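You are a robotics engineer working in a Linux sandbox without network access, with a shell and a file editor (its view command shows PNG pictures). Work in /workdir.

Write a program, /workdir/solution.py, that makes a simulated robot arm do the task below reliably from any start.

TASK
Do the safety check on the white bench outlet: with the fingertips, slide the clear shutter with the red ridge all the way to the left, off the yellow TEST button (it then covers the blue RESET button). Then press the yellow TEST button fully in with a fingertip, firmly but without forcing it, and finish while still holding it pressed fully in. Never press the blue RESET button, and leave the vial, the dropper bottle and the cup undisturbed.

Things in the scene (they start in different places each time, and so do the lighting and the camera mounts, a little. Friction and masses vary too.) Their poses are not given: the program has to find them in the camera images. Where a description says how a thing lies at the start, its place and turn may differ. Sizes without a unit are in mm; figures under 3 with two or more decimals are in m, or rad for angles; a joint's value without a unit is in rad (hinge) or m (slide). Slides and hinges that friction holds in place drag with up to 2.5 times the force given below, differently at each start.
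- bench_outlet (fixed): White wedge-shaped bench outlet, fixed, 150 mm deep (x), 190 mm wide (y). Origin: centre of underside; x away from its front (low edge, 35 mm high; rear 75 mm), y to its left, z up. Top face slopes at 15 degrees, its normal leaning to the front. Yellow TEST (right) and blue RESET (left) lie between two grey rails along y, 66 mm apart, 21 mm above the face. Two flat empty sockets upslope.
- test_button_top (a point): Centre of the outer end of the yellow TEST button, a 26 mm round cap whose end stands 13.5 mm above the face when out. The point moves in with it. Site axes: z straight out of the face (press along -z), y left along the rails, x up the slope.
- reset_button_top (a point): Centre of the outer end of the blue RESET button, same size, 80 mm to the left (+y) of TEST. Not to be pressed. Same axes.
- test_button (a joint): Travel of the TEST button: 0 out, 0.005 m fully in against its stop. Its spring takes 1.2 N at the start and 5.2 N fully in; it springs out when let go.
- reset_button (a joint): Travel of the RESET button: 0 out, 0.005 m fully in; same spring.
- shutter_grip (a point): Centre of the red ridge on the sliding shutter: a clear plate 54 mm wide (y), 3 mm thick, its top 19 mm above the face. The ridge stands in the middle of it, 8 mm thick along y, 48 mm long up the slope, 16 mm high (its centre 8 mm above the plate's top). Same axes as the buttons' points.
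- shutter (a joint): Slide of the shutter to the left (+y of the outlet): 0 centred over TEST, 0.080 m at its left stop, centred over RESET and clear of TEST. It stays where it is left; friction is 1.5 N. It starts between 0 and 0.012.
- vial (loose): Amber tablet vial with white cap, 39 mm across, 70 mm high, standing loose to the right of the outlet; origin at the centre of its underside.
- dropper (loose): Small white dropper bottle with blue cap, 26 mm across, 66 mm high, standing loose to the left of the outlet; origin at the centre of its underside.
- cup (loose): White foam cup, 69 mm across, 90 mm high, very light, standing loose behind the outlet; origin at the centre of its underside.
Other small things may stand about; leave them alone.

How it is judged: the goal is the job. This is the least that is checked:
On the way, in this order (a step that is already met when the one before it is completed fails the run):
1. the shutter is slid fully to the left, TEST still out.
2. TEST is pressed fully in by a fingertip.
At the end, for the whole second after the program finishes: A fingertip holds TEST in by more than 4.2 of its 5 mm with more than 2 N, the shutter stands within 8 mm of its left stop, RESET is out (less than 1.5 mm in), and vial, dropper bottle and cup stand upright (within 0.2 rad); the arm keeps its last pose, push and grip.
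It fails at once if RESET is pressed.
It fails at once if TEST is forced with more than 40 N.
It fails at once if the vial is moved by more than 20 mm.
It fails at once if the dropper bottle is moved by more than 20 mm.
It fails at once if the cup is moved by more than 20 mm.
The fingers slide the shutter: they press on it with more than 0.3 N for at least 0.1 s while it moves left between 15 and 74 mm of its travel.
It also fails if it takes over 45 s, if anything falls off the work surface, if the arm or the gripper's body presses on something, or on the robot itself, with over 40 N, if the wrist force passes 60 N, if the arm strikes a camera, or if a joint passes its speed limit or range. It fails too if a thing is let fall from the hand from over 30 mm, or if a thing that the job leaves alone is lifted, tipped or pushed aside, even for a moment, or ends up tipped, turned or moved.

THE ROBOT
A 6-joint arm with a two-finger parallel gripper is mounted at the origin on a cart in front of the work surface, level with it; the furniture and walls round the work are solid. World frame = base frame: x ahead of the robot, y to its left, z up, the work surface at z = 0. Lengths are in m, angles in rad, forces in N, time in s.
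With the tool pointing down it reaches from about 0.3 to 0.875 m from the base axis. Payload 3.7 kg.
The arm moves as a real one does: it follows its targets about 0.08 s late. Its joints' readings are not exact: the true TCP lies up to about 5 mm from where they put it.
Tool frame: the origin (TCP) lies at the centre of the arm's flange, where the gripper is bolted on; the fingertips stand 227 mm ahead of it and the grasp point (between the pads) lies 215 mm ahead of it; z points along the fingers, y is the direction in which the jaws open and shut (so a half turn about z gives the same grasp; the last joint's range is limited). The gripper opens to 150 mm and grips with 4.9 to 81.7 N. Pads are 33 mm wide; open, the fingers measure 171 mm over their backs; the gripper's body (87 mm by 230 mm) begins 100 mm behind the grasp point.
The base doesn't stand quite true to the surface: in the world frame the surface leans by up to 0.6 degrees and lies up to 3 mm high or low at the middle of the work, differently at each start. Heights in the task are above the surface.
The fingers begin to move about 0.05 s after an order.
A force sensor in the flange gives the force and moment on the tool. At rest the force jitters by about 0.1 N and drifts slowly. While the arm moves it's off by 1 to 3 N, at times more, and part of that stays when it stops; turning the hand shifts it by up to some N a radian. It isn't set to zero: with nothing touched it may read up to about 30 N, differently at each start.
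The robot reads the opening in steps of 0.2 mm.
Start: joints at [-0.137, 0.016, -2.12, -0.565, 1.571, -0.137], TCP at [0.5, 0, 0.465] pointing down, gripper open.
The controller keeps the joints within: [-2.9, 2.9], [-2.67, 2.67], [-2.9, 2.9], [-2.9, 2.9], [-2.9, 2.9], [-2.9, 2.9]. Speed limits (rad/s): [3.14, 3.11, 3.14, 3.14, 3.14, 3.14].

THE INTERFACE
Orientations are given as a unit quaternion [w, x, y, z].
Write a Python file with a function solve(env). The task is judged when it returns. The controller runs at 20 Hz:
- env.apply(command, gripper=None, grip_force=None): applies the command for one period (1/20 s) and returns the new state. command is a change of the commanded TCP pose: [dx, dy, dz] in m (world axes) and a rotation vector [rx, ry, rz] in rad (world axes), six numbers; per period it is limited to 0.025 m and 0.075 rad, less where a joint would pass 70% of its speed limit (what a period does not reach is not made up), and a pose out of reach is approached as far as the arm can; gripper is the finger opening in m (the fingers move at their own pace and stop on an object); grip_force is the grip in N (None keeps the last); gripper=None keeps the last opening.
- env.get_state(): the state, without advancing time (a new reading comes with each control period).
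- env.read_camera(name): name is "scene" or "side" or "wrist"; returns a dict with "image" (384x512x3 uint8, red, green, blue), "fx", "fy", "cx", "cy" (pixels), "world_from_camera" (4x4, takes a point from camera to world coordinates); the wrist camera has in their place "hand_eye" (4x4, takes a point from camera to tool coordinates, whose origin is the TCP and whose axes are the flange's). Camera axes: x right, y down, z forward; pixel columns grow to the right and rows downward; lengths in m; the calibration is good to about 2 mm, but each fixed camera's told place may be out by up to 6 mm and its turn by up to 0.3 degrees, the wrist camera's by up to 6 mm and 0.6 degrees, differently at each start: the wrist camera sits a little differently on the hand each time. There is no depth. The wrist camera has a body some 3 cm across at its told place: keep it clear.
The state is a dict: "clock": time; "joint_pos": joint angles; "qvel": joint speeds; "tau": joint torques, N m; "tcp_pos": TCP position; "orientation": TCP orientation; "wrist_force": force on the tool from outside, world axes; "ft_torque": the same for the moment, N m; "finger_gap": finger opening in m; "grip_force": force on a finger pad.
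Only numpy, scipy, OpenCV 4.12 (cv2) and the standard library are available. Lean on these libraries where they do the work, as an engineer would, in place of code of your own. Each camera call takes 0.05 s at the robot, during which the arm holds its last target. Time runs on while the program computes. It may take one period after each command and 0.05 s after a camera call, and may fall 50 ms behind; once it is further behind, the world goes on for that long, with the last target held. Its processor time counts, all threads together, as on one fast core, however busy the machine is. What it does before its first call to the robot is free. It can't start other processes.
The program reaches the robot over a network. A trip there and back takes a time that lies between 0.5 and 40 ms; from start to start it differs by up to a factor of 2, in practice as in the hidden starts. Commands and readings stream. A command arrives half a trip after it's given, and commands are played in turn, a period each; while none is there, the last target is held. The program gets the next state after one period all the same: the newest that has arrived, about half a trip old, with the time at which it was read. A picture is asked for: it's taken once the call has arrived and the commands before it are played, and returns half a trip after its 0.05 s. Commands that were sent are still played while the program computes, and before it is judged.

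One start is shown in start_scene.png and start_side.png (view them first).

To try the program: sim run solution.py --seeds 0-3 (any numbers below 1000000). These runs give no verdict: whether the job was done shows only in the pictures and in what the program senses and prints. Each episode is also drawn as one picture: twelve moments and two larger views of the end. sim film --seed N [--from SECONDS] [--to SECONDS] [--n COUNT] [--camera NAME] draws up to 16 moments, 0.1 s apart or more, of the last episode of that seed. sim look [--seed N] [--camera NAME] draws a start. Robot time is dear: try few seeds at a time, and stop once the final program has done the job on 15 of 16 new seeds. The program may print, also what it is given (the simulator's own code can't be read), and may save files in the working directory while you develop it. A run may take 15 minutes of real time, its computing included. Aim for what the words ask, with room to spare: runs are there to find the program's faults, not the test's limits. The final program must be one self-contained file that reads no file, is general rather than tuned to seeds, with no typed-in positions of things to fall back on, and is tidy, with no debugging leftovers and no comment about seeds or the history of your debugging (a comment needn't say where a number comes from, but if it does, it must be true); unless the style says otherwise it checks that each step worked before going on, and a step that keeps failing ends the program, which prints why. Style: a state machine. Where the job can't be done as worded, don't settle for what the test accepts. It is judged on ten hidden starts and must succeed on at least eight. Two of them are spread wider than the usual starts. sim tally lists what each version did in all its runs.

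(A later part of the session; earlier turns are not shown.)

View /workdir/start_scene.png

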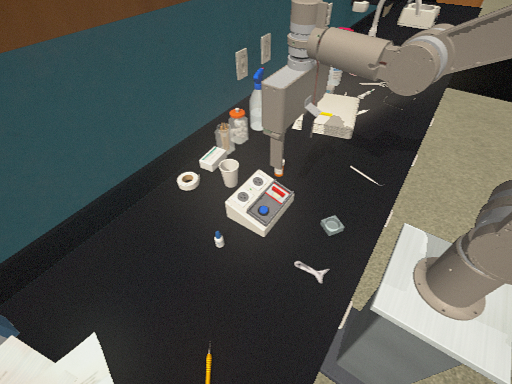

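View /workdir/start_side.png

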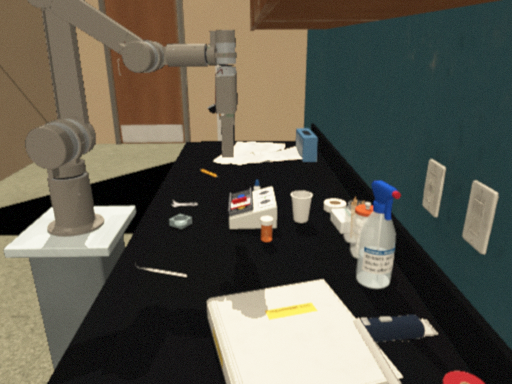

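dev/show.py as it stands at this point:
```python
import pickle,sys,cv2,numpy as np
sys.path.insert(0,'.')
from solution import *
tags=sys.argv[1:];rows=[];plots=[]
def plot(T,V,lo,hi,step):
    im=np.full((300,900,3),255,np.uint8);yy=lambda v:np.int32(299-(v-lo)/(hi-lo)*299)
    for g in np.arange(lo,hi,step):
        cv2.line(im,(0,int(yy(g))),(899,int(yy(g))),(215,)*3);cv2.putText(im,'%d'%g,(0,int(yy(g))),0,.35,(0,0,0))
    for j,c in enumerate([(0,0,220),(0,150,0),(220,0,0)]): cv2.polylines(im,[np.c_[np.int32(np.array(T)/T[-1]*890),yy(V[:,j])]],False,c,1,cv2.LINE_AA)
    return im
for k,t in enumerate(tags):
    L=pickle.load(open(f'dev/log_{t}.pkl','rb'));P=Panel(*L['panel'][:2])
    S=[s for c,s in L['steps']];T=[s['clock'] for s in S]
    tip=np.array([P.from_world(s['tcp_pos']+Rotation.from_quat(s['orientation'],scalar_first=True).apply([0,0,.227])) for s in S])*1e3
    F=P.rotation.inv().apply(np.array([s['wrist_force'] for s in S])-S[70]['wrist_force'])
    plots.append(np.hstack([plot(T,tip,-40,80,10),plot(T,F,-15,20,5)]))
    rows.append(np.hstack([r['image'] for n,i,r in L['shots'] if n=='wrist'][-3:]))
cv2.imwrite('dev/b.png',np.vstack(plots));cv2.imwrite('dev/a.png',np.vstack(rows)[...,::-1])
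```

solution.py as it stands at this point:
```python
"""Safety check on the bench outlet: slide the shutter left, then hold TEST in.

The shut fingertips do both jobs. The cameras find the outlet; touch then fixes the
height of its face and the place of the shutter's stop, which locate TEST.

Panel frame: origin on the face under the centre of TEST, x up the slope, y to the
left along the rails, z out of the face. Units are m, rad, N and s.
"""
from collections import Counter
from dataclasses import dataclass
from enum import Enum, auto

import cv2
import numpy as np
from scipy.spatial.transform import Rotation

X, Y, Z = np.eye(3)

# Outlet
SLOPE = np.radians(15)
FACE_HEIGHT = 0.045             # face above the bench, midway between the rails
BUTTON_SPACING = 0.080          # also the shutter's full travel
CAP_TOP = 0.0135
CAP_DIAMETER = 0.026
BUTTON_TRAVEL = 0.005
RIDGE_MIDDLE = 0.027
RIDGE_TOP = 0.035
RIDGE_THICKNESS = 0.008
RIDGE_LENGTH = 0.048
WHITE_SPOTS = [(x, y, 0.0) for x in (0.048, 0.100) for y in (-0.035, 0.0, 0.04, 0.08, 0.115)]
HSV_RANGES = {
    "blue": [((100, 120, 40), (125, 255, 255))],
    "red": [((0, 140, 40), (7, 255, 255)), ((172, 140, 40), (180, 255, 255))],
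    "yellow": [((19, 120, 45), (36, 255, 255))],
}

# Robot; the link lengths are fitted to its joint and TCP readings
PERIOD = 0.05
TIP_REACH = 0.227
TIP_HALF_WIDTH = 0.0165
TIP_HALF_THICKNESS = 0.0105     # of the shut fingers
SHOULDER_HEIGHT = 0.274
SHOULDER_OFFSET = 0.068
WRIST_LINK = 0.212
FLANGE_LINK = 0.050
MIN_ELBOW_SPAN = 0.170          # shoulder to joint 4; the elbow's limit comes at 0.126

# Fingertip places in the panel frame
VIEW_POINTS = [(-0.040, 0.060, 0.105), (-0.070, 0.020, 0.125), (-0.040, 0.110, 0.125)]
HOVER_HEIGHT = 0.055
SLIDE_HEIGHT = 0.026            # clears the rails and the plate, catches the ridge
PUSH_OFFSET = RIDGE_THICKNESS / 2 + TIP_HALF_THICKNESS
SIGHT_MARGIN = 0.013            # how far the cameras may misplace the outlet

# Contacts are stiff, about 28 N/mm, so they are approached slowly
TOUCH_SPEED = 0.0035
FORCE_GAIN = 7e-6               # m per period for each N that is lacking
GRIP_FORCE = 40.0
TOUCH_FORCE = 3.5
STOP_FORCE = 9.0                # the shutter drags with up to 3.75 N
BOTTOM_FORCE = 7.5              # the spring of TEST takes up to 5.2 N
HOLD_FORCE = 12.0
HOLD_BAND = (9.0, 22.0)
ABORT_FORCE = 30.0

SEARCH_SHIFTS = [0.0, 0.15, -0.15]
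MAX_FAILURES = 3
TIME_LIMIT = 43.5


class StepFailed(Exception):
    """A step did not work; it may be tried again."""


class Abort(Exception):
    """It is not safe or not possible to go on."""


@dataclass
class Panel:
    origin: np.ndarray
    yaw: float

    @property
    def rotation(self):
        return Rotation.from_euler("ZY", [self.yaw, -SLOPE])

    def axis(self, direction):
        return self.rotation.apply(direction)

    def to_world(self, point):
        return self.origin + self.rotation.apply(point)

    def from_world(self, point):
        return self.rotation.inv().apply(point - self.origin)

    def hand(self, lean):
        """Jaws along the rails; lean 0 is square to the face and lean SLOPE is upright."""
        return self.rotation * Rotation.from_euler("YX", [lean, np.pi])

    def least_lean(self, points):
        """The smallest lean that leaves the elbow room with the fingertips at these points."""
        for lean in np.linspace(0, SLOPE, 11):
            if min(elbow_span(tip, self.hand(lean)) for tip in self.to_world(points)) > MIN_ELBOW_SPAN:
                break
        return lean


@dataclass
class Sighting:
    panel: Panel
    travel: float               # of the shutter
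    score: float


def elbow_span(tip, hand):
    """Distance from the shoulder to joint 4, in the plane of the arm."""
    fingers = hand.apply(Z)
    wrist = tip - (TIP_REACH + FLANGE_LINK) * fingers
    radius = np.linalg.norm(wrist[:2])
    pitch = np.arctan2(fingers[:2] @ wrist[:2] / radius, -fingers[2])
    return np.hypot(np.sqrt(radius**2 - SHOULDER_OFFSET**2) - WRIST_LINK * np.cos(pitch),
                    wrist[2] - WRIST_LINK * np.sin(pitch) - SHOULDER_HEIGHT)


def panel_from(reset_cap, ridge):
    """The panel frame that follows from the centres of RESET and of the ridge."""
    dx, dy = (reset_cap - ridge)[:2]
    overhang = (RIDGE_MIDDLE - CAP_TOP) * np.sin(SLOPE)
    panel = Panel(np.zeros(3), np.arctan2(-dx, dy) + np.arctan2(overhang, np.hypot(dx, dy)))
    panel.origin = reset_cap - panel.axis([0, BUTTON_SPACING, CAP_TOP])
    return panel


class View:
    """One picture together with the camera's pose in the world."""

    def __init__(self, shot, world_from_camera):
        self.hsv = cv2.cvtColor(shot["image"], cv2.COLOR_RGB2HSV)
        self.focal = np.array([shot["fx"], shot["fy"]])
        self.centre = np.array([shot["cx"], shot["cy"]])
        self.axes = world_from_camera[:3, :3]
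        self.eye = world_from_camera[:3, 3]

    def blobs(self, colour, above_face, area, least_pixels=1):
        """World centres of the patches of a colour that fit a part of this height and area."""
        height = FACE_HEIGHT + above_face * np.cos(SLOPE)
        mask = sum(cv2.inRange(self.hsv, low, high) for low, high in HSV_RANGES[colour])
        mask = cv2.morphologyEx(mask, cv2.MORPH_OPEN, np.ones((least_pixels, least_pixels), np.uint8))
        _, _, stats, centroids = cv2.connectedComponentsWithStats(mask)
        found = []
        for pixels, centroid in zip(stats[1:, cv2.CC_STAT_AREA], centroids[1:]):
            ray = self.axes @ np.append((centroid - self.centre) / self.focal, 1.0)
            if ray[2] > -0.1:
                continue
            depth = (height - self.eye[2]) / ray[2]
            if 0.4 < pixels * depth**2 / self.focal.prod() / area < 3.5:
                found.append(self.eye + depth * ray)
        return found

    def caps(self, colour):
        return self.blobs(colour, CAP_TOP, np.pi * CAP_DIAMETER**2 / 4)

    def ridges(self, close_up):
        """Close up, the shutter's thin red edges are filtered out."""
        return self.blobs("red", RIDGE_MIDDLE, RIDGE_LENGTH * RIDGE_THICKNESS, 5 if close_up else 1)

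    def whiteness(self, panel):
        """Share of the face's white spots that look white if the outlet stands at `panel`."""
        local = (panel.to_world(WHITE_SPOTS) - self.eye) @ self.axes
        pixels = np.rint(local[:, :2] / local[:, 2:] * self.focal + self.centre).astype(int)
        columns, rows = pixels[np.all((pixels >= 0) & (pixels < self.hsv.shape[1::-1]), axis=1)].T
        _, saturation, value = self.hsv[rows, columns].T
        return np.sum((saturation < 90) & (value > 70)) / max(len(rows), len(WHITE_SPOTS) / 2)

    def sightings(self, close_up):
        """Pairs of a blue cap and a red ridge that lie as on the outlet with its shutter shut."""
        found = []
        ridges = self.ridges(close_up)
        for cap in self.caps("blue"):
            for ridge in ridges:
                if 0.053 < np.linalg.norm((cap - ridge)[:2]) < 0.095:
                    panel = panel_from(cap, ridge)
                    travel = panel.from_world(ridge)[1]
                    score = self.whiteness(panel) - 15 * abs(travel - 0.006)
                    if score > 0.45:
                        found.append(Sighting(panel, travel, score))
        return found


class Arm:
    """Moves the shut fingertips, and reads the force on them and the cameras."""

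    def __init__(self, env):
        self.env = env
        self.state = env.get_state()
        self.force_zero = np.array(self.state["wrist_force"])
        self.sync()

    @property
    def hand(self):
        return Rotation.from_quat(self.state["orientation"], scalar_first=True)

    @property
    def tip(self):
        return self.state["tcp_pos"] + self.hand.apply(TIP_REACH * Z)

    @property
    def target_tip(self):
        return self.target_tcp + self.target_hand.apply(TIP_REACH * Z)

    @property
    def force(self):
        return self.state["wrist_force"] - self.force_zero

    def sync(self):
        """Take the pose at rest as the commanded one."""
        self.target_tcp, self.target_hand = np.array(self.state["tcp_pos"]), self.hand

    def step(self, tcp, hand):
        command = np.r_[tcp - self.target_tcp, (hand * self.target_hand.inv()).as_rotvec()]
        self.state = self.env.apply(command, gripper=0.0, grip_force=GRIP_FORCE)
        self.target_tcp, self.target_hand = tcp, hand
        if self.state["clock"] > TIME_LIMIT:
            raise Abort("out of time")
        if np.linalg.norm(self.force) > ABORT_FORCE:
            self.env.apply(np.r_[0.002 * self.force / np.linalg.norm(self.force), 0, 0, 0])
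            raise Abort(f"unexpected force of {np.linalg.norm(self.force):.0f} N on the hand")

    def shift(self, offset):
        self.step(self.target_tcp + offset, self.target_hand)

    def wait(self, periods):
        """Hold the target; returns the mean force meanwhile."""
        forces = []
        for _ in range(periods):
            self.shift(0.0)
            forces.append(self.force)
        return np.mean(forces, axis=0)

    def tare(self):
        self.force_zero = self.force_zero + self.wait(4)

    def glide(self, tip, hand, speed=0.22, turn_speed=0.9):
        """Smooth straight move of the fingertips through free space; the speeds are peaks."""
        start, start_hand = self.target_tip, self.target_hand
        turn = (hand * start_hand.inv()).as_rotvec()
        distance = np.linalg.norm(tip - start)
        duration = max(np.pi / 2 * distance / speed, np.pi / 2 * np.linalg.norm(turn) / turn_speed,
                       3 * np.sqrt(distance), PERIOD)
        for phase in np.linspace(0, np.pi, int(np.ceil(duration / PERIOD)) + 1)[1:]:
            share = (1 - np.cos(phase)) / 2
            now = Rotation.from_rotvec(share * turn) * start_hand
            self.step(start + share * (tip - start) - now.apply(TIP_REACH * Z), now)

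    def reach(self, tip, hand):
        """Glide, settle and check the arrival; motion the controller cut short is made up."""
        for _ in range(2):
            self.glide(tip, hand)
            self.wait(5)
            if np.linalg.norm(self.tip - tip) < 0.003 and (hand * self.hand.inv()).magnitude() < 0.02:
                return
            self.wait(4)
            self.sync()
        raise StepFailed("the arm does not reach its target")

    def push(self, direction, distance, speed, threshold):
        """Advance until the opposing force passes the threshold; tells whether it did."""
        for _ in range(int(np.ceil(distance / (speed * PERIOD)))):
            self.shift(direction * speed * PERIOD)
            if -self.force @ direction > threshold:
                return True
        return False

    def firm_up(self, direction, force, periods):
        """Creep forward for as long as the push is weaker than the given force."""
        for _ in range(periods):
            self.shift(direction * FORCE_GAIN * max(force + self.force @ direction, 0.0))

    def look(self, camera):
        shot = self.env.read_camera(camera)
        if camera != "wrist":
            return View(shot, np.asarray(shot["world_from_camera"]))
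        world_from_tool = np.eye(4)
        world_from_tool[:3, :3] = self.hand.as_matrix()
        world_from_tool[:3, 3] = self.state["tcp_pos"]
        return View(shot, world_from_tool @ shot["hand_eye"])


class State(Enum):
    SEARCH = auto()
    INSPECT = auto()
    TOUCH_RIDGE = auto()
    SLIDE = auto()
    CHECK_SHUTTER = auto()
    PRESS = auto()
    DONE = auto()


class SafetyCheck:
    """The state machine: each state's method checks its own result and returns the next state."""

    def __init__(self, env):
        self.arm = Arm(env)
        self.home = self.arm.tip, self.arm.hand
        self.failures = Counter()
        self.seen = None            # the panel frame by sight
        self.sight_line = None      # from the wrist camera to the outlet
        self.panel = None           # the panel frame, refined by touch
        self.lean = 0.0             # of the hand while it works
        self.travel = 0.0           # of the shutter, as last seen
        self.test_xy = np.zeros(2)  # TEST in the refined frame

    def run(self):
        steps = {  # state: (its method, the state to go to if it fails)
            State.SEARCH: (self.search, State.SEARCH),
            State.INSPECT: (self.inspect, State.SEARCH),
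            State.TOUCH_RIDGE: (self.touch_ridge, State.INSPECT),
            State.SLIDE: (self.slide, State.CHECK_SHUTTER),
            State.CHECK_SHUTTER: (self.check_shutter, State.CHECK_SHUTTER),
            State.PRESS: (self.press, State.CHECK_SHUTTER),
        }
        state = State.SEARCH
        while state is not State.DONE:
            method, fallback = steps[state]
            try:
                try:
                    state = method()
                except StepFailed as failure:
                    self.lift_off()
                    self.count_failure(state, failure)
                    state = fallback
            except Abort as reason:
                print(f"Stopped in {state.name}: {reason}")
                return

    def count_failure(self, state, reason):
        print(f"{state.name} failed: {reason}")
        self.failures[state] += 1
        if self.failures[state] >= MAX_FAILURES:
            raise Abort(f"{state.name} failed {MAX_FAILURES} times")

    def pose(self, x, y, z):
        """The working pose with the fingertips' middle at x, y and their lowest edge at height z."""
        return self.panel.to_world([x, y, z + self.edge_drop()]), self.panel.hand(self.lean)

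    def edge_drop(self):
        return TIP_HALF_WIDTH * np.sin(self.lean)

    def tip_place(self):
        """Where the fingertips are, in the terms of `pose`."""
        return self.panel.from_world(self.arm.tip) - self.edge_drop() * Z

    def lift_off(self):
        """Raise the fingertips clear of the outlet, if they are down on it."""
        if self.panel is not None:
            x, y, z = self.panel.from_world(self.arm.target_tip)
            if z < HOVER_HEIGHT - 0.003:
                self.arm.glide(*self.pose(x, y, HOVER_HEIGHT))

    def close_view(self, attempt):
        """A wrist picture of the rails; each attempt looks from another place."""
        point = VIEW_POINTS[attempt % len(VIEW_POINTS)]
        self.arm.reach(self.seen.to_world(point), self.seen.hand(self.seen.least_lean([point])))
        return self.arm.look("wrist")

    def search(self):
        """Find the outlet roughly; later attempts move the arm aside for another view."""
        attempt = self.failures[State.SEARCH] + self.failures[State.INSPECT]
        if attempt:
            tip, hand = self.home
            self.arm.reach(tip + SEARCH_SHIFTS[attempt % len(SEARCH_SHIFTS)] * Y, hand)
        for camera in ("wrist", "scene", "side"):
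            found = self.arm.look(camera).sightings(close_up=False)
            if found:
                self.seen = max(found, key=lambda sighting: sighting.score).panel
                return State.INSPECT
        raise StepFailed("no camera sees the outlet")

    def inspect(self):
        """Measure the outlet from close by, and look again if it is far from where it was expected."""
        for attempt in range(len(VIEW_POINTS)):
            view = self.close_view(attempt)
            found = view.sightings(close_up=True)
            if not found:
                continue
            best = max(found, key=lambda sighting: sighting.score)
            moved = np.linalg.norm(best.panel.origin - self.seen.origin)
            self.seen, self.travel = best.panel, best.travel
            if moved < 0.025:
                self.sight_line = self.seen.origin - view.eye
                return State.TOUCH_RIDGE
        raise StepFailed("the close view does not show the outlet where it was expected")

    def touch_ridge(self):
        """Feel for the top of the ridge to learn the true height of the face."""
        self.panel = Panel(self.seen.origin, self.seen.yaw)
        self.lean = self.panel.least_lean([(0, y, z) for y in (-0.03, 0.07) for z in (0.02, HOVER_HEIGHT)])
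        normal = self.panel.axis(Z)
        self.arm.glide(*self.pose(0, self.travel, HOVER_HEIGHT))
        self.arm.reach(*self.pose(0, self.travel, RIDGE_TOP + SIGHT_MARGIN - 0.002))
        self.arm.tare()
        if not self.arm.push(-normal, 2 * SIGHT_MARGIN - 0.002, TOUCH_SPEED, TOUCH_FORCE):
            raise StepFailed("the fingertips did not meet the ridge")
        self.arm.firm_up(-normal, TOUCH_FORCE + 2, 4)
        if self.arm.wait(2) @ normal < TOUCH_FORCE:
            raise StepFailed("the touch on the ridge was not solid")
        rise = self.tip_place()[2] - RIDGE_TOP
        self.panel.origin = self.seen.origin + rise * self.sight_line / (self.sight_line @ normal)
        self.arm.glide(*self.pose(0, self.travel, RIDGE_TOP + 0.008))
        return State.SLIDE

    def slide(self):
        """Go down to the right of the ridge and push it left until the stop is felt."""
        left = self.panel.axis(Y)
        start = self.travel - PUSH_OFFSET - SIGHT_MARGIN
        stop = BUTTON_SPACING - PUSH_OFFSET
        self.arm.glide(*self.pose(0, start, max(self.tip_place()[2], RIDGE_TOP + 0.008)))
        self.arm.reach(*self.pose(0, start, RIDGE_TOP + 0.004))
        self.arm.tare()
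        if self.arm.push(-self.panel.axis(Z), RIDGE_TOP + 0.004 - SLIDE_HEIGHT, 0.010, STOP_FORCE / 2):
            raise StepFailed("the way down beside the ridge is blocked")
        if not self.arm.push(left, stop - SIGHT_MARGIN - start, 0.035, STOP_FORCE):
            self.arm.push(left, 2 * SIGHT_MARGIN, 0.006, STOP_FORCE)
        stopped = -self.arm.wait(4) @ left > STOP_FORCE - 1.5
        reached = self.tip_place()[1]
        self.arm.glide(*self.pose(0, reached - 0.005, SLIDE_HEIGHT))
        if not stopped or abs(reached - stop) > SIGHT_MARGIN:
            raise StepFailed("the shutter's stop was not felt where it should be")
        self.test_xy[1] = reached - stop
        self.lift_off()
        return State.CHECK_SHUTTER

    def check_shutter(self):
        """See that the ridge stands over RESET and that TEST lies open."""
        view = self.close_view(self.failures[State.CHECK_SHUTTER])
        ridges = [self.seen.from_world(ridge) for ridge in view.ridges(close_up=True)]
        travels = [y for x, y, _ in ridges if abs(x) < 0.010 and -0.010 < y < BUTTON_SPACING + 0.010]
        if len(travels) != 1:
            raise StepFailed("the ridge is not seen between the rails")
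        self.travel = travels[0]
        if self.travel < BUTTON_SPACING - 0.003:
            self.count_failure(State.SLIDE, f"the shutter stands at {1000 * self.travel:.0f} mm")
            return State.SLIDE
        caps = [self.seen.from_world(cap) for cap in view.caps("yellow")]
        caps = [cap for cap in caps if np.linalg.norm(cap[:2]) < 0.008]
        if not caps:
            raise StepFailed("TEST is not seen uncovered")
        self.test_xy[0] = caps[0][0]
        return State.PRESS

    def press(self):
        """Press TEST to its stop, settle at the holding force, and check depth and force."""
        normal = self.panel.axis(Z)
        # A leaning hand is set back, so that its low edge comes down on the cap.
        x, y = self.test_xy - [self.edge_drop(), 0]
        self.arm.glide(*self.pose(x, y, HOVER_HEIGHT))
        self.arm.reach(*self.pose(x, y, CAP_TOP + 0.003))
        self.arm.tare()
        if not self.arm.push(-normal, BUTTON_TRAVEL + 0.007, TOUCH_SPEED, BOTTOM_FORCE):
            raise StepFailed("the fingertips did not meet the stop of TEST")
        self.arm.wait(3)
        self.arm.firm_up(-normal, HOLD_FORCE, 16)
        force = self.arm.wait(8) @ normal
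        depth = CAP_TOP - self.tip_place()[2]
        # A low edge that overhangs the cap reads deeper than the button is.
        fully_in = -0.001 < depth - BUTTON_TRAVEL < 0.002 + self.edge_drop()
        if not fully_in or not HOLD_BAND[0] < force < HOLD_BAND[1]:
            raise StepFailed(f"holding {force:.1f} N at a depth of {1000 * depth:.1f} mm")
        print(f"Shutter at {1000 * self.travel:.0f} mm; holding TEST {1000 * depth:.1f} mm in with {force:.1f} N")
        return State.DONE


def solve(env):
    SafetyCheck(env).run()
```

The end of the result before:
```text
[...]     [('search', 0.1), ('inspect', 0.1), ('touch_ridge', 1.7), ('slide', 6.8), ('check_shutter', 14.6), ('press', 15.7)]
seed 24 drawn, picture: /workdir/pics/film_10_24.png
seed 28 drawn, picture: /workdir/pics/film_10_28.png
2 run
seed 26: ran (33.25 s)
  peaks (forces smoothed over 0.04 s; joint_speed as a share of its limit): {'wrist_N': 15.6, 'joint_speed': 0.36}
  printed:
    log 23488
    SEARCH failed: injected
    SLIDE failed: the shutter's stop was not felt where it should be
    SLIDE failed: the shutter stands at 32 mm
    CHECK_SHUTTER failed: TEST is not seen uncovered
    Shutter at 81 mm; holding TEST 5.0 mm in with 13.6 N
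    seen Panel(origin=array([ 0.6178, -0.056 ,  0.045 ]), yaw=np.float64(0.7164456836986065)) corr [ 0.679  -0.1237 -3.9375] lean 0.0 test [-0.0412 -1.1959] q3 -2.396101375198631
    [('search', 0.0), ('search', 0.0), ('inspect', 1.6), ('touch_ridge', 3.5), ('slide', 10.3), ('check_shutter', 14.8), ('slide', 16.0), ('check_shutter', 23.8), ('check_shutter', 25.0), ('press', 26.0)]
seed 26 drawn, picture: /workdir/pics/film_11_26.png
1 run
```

```bash
cd /workdir; python3 dev/show.py 3072 39854 23488
cat > dev/ramp.py <<'E'
import pickle,sys,numpy as np
sys.path.insert(0,'.')
from solution import *
for t in sys.argv[1:]:
    L=pickle.load(open(f'dev/log_{t}.pkl','rb'));P=Panel(*L['panel'][:2]);S=[s for c,s in L['steps']][-100:]
    z=np.array([P.from_world(s['tcp_pos']+Rotation.from_quat(s['orientation'],scalar_first=True).apply([0,0,.227]))[2] for s in S])*1e3
    F=P.rotation.inv().apply(np.array([s['wrist_force'] for s in S]))[:,2];F-=F[:8].mean()
    print(t,' '.join(f'{a-z[-1]:.1f}:{b:.1f}' for a,b in list(zip(z,F))[20:82:2]))
E
python3 dev/ramp.py 3072 39854 23488
```

View /workdir/dev/a.png

View /workdir/dev/b.png

```text
3072 9.3:0.4 8.9:0.2 8.6:0.0 8.2:0.2 7.8:0.2 7.5:-0.1 7.1:0.1 6.8:-0.0 6.4:0.5 6.1:-0.1 5.7:0.5 5.4:1.3 5.1:2.0 4.7:2.3 4.4:2.4 4.0:2.8 3.7:3.0 3.3:3.0 3.0:3.6 2.6:3.6 2.3:3.8 1.9:4.7 1.6:4.9 1.2:4.7 0.9:5.1 0.5:5.2 0.2:7.9 0.0:12.7 -0.0:12.9 -0.0:12.6 0.0:12.8
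39854 9.4:0.6 9.0:0.2 8.5:0.5 8.2:0.4 7.8:0.1 7.5:0.1 7.1:-0.0 6.8:0.1 6.4:-0.3 6.1:-0.0 5.7:-0.0 5.4:1.4 5.0:1.8 4.7:2.0 4.3:2.1 4.0:2.3 3.6:2.7 3.3:3.2 2.9:3.2 2.6:3.2 2.2:3.6 1.9:3.7 1.5:4.0 1.2:4.2 0.8:4.3 0.5:4.8 0.2:7.7 -0.0:11.9 0.0:12.0 0.0:12.0 0.0:11.7
23488 8.5:-0.2 8.6:-0.3 8.7:-0.3 8.8:-0.1 8.7:-0.0 8.0:-0.3 7.3:-0.3 6.8:-0.2 6.3:-0.3 5.9:-0.3 5.6:-0.1 5.2:0.9 4.9:0.8 4.6:1.3 4.2:1.8 3.9:2.1 3.5:2.0 3.2:2.3 2.8:2.9 2.5:3.0 2.1:3.4 1.8:3.6 1.4:4.0 1.1:4.1 0.7:4.7 0.4:4.8 0.1:9.5 -0.0:13.3 -0.0:13.3 -0.0:13.5 -0.0:13.2
```

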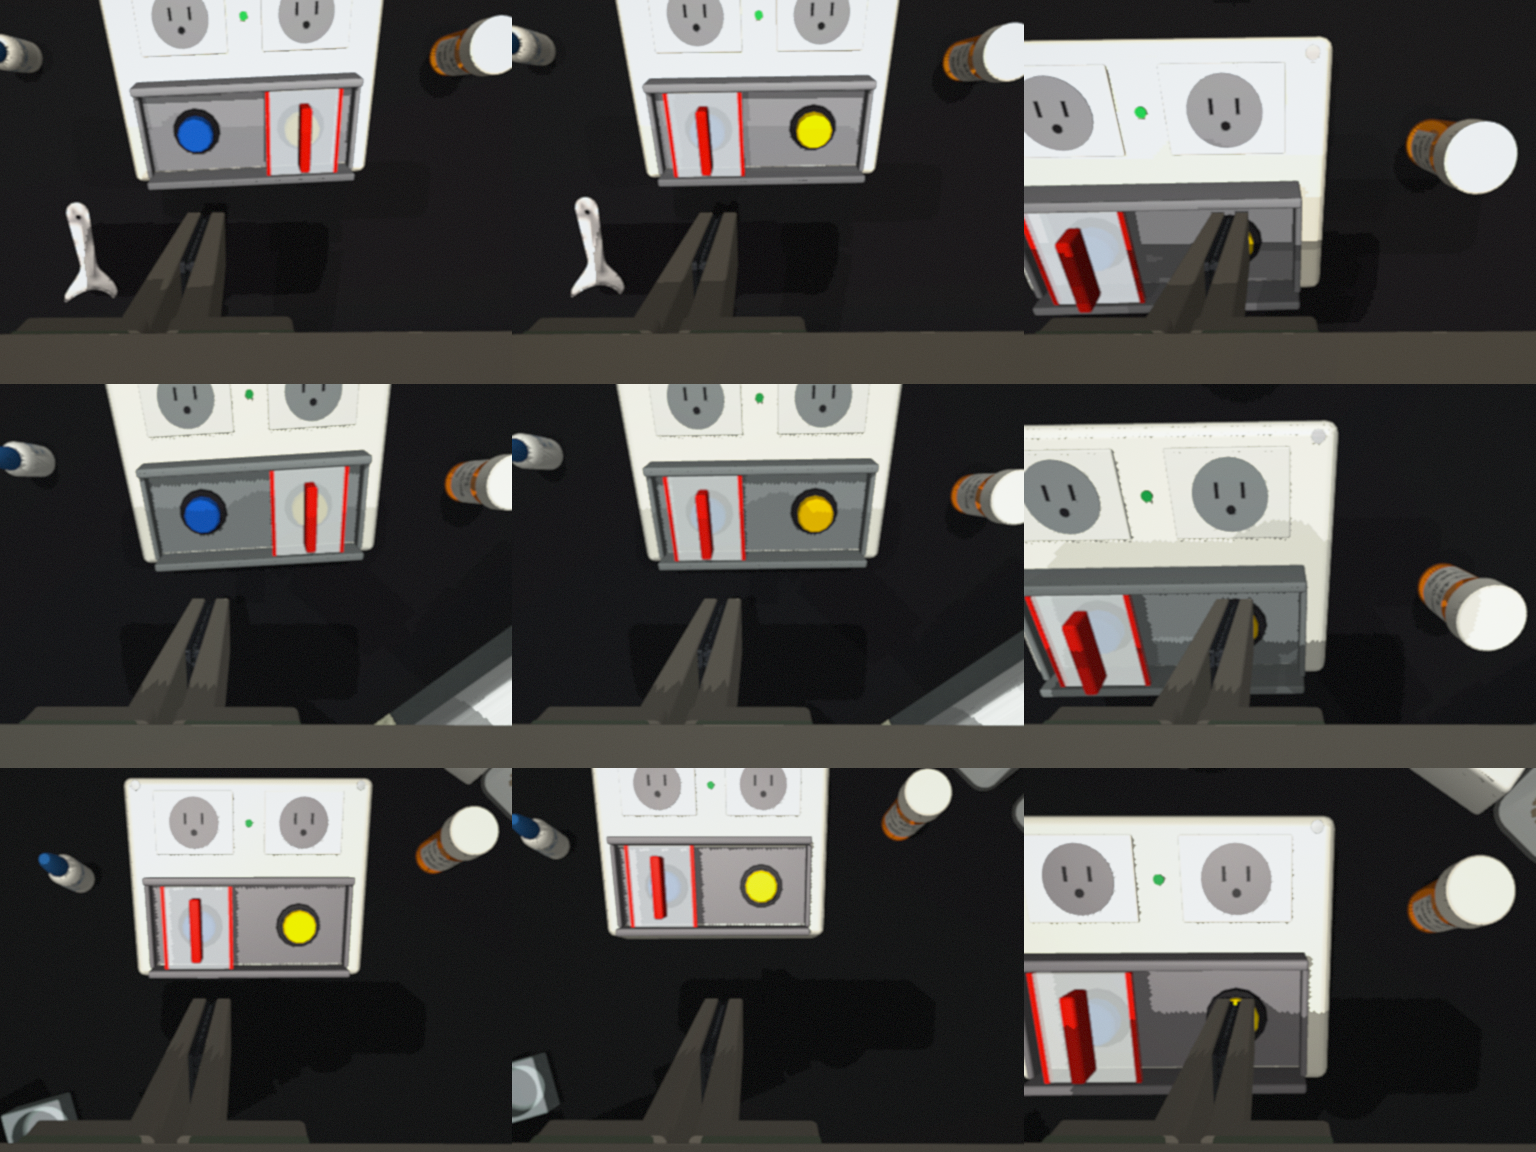

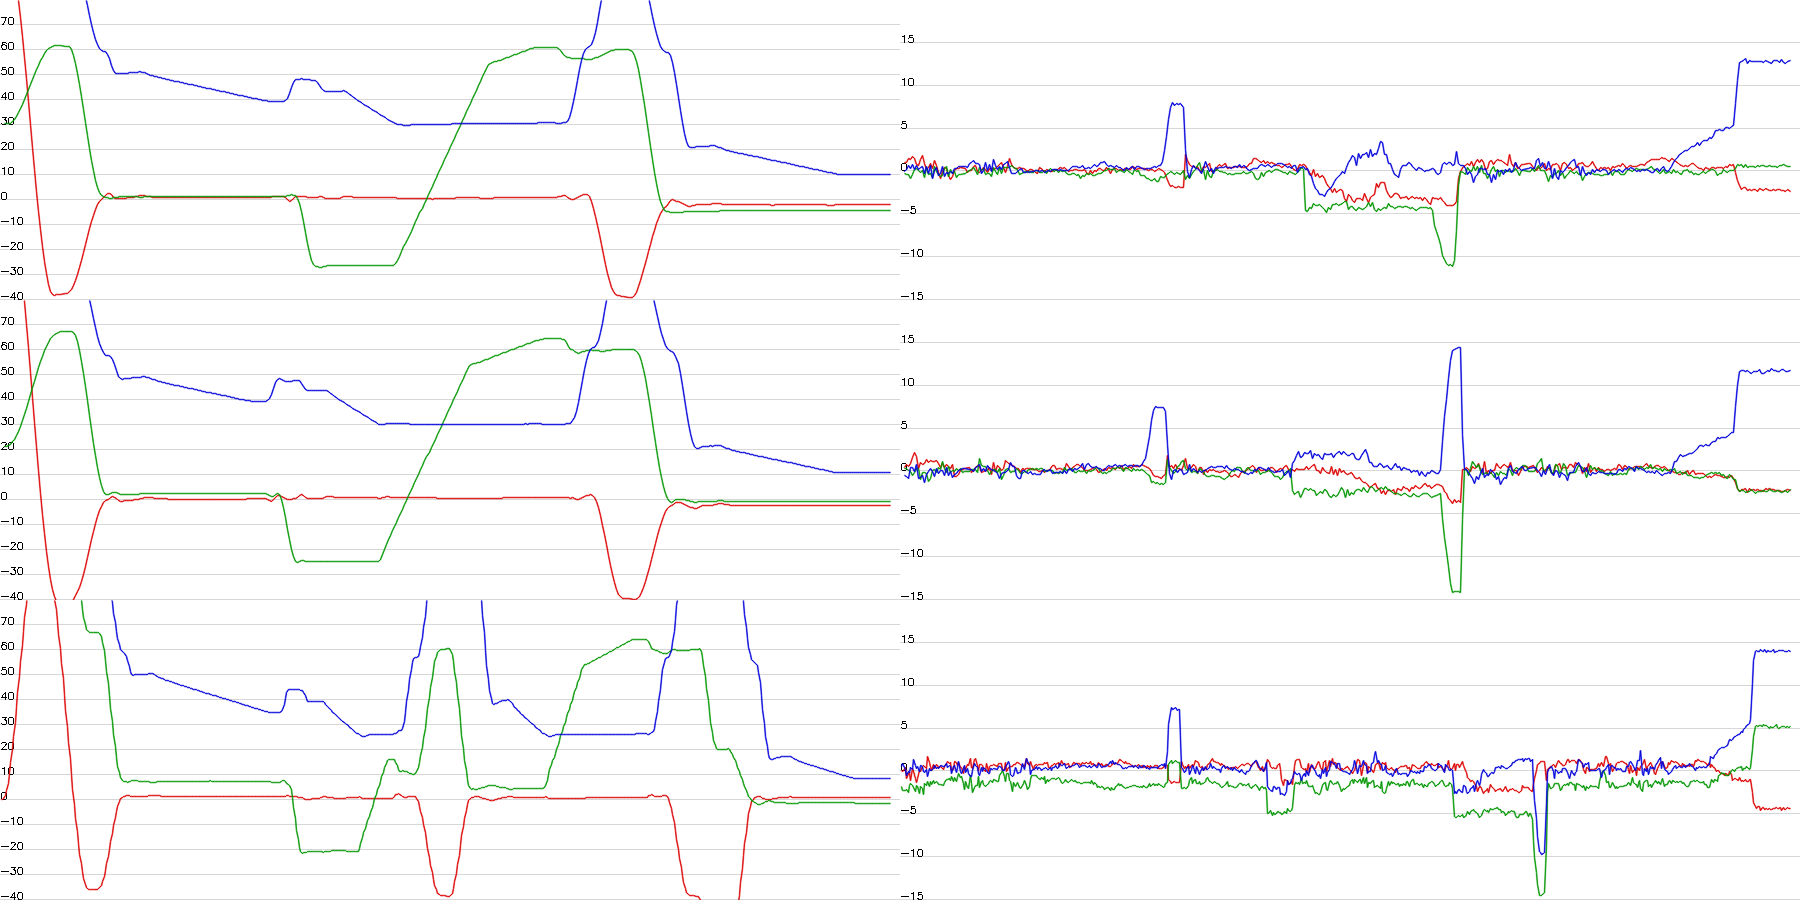

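```bash
cd /workdir; python3 - <<'E'
s=open('solution.py').read()
a='''        if not self.arm.push(-normal, BUTTON_TRAVEL + 0.007, TOUCH_SPEED, BOTTOM_FORCE):
'''
assert a in s
s=s.replace(a,'''        if not self.arm.push(-normal, BUTTON_TRAVEL + 0.007 + self.edge_drop(), TOUCH_SPEED, BOTTOM_FORCE):
''')
a='''        print(f"Shutter at {1000 * self.travel:.0f} mm; holding TEST {1000 * depth:.1f} mm in with {force:.1f} N")
'''
assert a in s
s=s.replace(a,'''        print(f"Shutter at {1000 * self.travel:.0f} mm; holding TEST with {force:.1f} N, "
              f"fingertip depth {1000 * depth:.1f} mm")
''')
open('solution.py','w').write(s)
E
sim run solution.py --seeds 1000-1007
```

```text
seed 1000: ran (24.61 s)
  peaks (forces smoothed over 0.04 s; joint_speed as a share of its limit): {'wrist_N': 16.64, 'joint_speed': 0.38}
  printed:
    Shutter at 81 mm; holding TEST with 14.7 N, fingertip depth 5.0 mm
seed 1001: ran (26.21 s)
  peaks (forces smoothed over 0.04 s; joint_speed as a share of its limit): {'wrist_N': 16.16, 'joint_speed': 0.3}
  printed:
    Shutter at 80 mm; holding TEST with 13.7 N, fingertip depth 5.1 mm
seed 1002: ran (23.82 s)
  peaks (forces smoothed over 0.04 s; joint_speed as a share of its limit): {'wrist_N': 15.23, 'joint_speed': 0.27}
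  printed:
    Shutter at 81 mm; holding TEST with 13.8 N, fingertip depth 5.2 mm
seed 1003: ran (23.96 s)
  peaks (forces smoothed over 0.04 s; joint_speed as a share of its limit): {'wrist_N': 13.95, 'joint_speed': 0.51}
  printed:
    Shutter at 81 mm; holding TEST with 12.4 N, fingertip depth 4.9 mm
seed 1004: ran (24.66 s)
  peaks (forces smoothed over 0.04 s; joint_speed as a share of its limit): {'wrist_N': 15.08, 'joint_speed': 0.51}
  printed:
    Shutter at 81 mm; holding TEST with 13.7 N, fingertip depth 5.0 mm
seed 1005: ran (24.26 s)
  peaks (forces smoothed over 0.04 s; joint_speed as a share of its limit): {'wrist_N': 18.33, 'joint_speed': 0.25}
  printed:
    Shutter at 81 mm; holding TEST with 12.4 N, fingertip depth 5.0 mm
seed 1006: ran (23.66 s)
  peaks (forces smoothed over 0.04 s; joint_speed as a share of its limit): {'wrist_N': 15.06, 'joint_speed': 0.35}
  printed:
    Shutter at 81 mm; holding TEST with 13.7 N, fingertip depth 5.1 mm
seed 1007: ran (24.34 s)
  peaks (forces smoothed over 0.04 s; joint_speed as a share of its limit): {'wrist_N': 15.05, 'joint_speed': 0.35}
  printed:
    Shutter at 82 mm; holding TEST with 13.7 N, fingertip depth 4.9 mm
seed 1000 drawn, picture: /workdir/pics/film_19_1000.png
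seed 1001 drawn, picture: /workdir/pics/film_19_1001.png
seed 1002 drawn, picture: /workdir/pics/film_19_1002.png
seed 1003 drawn, picture: /workdir/pics/film_19_1003.png
seed 1004 drawn, picture: /workdir/pics/film_19_1004.png
seed 1005 drawn, picture: /workdir/pics/film_19_1005.png
seed 1006 drawn, picture: /workdir/pics/film_19_1006.png
seed 1007 drawn, picture: /workdir/pics/film_19_1007.png
8 run
```

```bash
cd /workdir; cat > dev/ends.py <<'E'
import cv2,sys,numpy as np
ims=[cv2.resize(cv2.imread(f)[675:],None,fx=.8,fy=.8,interpolation=cv2.INTER_AREA) for f in sys.argv[1:]]
cv2.imwrite('dev/a.png',np.vstack([np.hstack(ims[i:i+2]) for i in range(0,len(ims),2)]))
E
python3 dev/ends.py pics/film_19_*.png
```

View /workdir/dev/a.png

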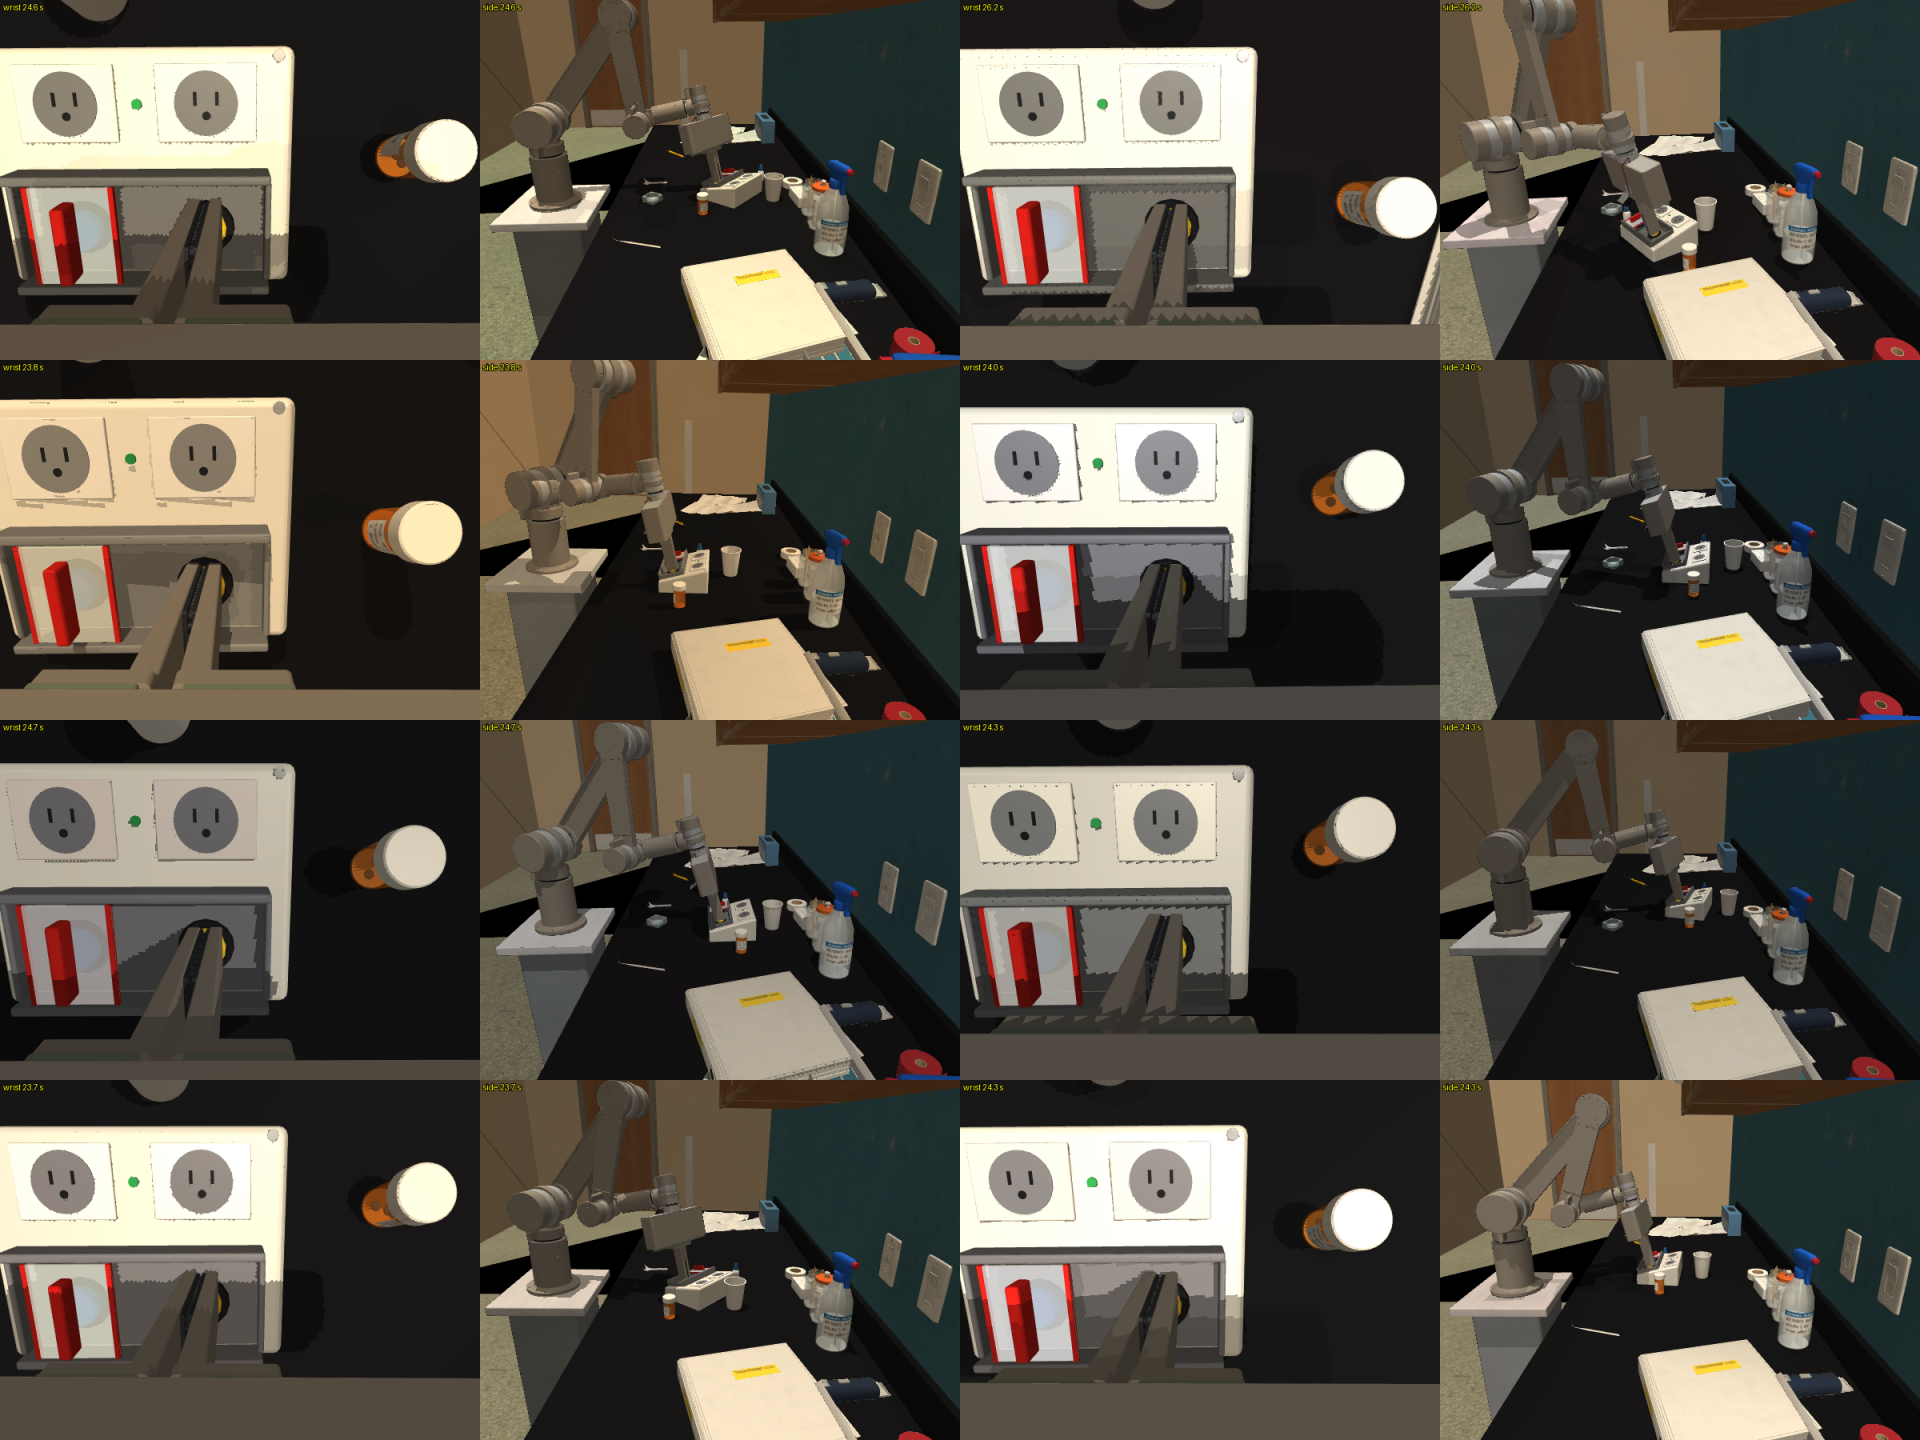

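```bash
cd /workdir; sim run solution.py --seeds 1008-1015 | grep -v drawn; python3 dev/ends.py $(ls pics/film_*_100[89].png pics/film_*_101[0-5].png); sim tally
```

View /workdir/dev/a.png

```text
seed 1008: ran (22.54 s)
  peaks (forces smoothed over 0.04 s; joint_speed as a share of its limit): {'wrist_N': 15.8, 'joint_speed': 0.33}
  printed:
    Shutter at 81 mm; holding TEST with 12.8 N, fingertip depth 5.0 mm
seed 1009: ran (24.41 s)
  peaks (forces smoothed over 0.04 s; joint_speed as a share of its limit): {'wrist_N': 15.13, 'joint_speed': 0.45}
  printed:
    Shutter at 81 mm; holding TEST with 14.3 N, fingertip depth 5.0 mm
seed 1010: ran (24.01 s)
  peaks (forces smoothed over 0.04 s; joint_speed as a share of its limit): {'wrist_N': 15.18, 'joint_speed': 0.3}
  printed:
    Shutter at 81 mm; holding TEST with 14.6 N, fingertip depth 5.4 mm
seed 1011: ran (23.86 s)
  peaks (forces smoothed over 0.04 s; joint_speed as a share of its limit): {'wrist_N': 14.78, 'joint_speed': 0.51}
  printed:
    Shutter at 81 mm; holding TEST with 12.8 N, fingertip depth 4.9 mm
seed 1012: ran (22.71 s)
  peaks (forces smoothed over 0.04 s; joint_speed as a share of its limit): {'wrist_N': 15.29, 'joint_speed': 0.38}
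  printed:
    Shutter at 81 mm; holding TEST with 13.2 N, fingertip depth 5.0 mm
seed 1013: ran (23.86 s)
  peaks (forces smoothed over 0.04 s; joint_speed as a share of its limit): {'wrist_N': 15.65, 'joint_speed': 0.48}
  printed:
    Shutter at 81 mm; holding TEST with 13.4 N, fingertip depth 5.0 mm
seed 1014: ran (24.71 s)
  peaks (forces smoothed over 0.04 s; joint_speed as a share of its limit): {'wrist_N': 16.01, 'joint_speed': 0.42}
  printed:
    Shutter at 81 mm; holding TEST with 14.3 N, fingertip depth 4.8 mm
seed 1015: ran (24.22 s)
  peaks (forces smoothed over 0.04 s; joint_speed as a share of its limit): {'wrist_N': 14.5, 'joint_speed': 0.43}
  printed:
    Shutter at 81 mm; holding TEST with 13.2 N, fingertip depth 5.1 mm
8 run
version 1, dev/probe.py: 2 runs, on seeds 0-1; peak wrist force 0 N, highest fall 0 mm, largest shift of a thing to be left alone 0 mm
version 2, dev/run.py: 2 runs, on seeds 0-1; peak wrist force 28 N, highest fall 0 mm, largest shift of a thing to be left alone 0 mm
version 3, dev/run.py: 4 runs, on seeds 12,19,24,39; peak wrist force 18 N, highest fall 0 mm, largest shift of a thing to be left alone 0 mm
version 4, dev/run_upright.py: 2 runs, on seeds 24,28; peak wrist force 20 N, highest fall 0 mm, largest shift of a thing to be left alone 0 mm
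version 5, dev/run_faults.py: 1 runs, on seeds 26; peak wrist force 16 N, highest fall 0 mm, largest shift of a thing to be left alone 0 mm
version 6, solution.py as it stands: 16 runs, on seeds 1000-1015; peak wrist force 18 N, highest fall 0 mm, largest shift of a thing to be left alone 0 mm
```

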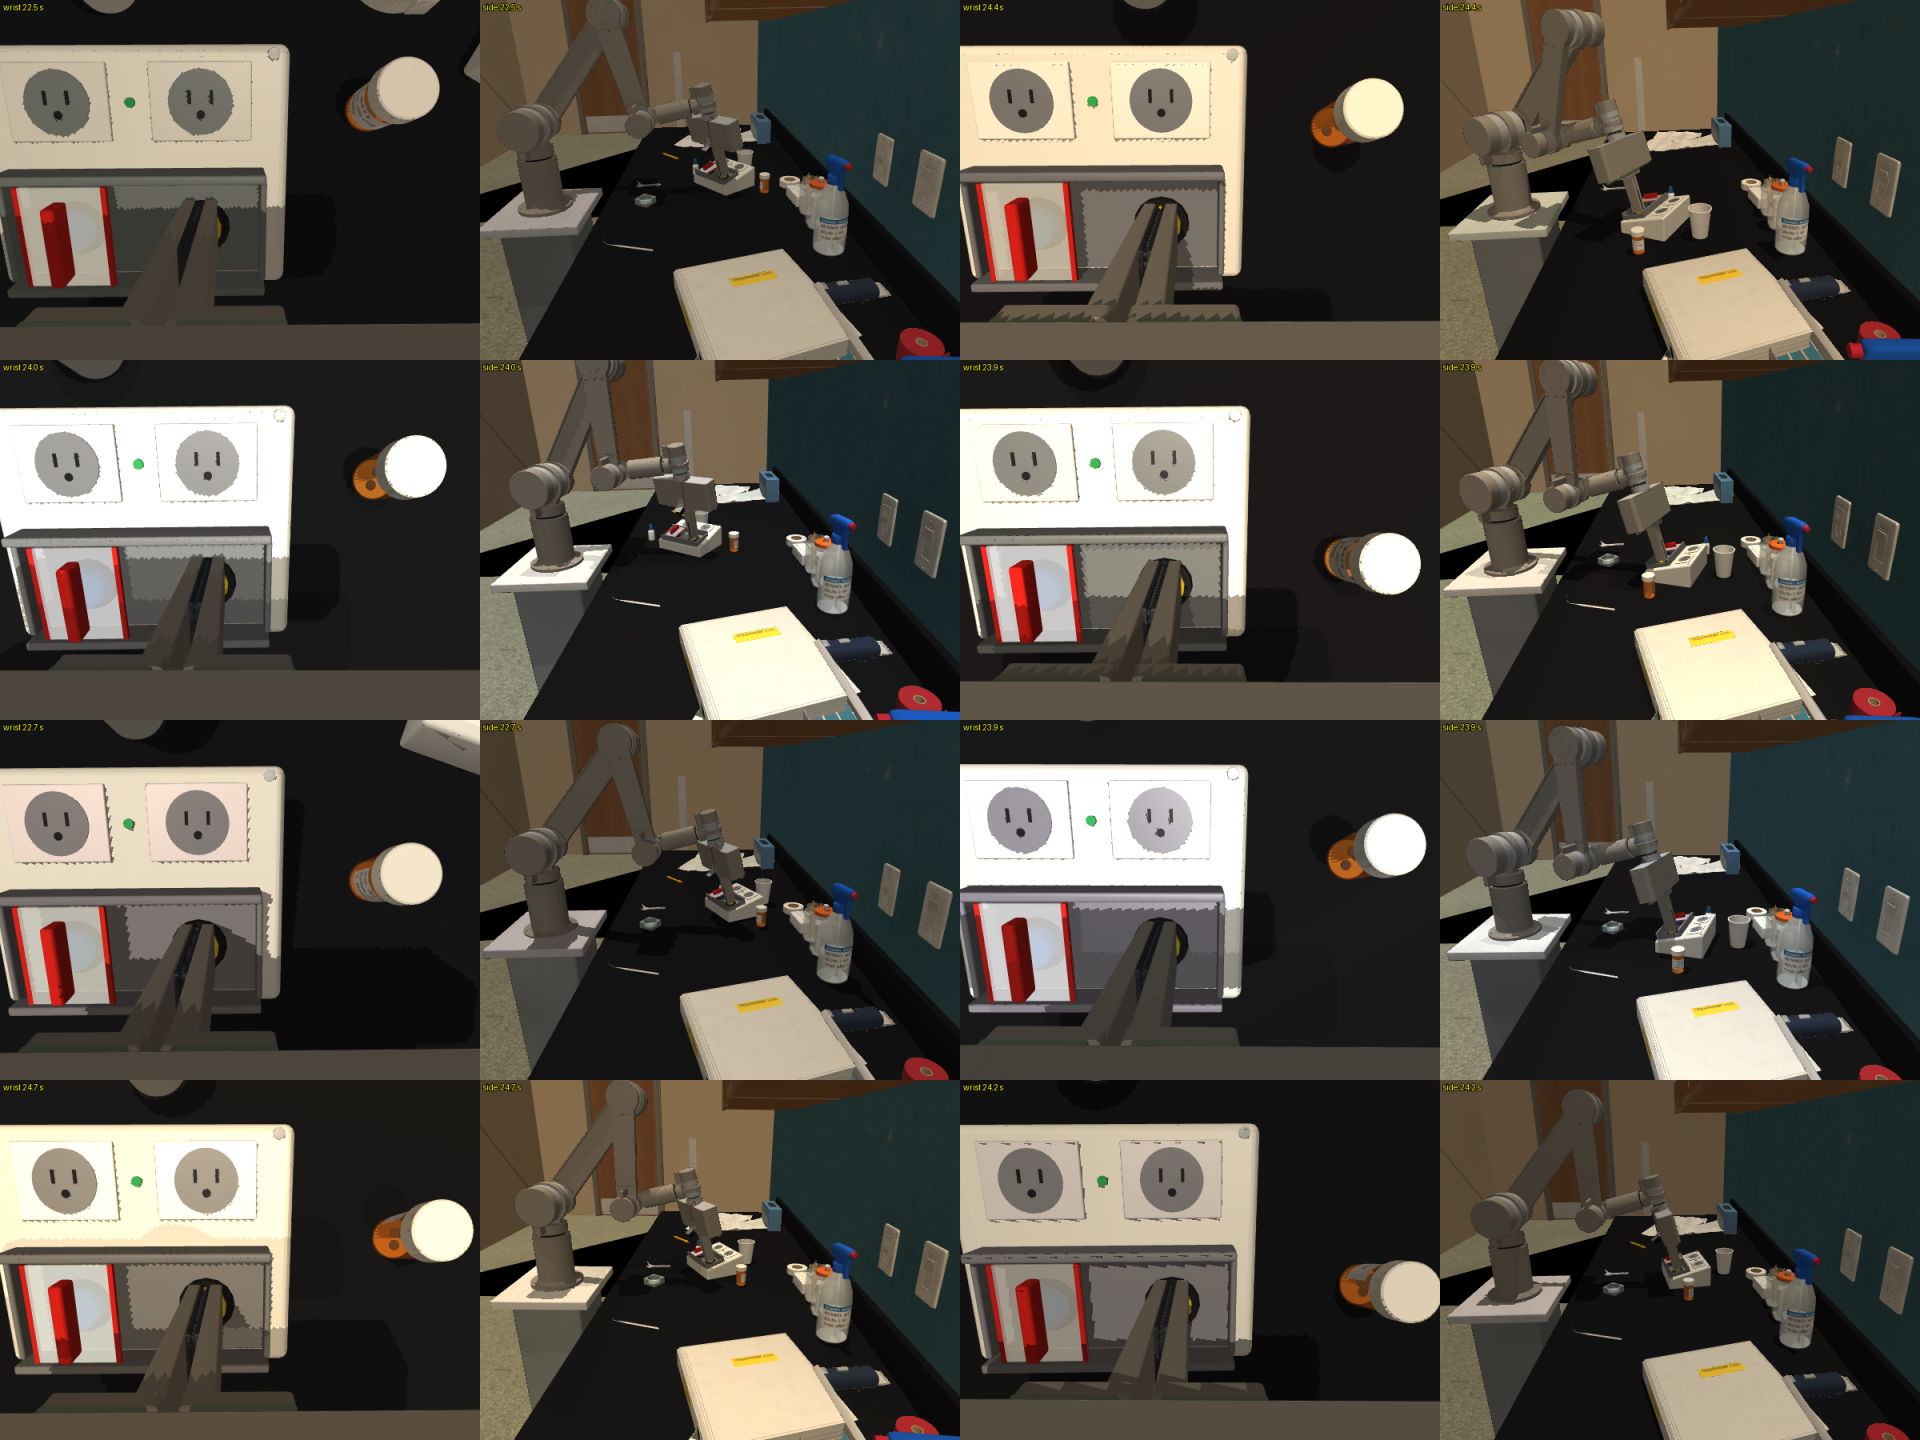

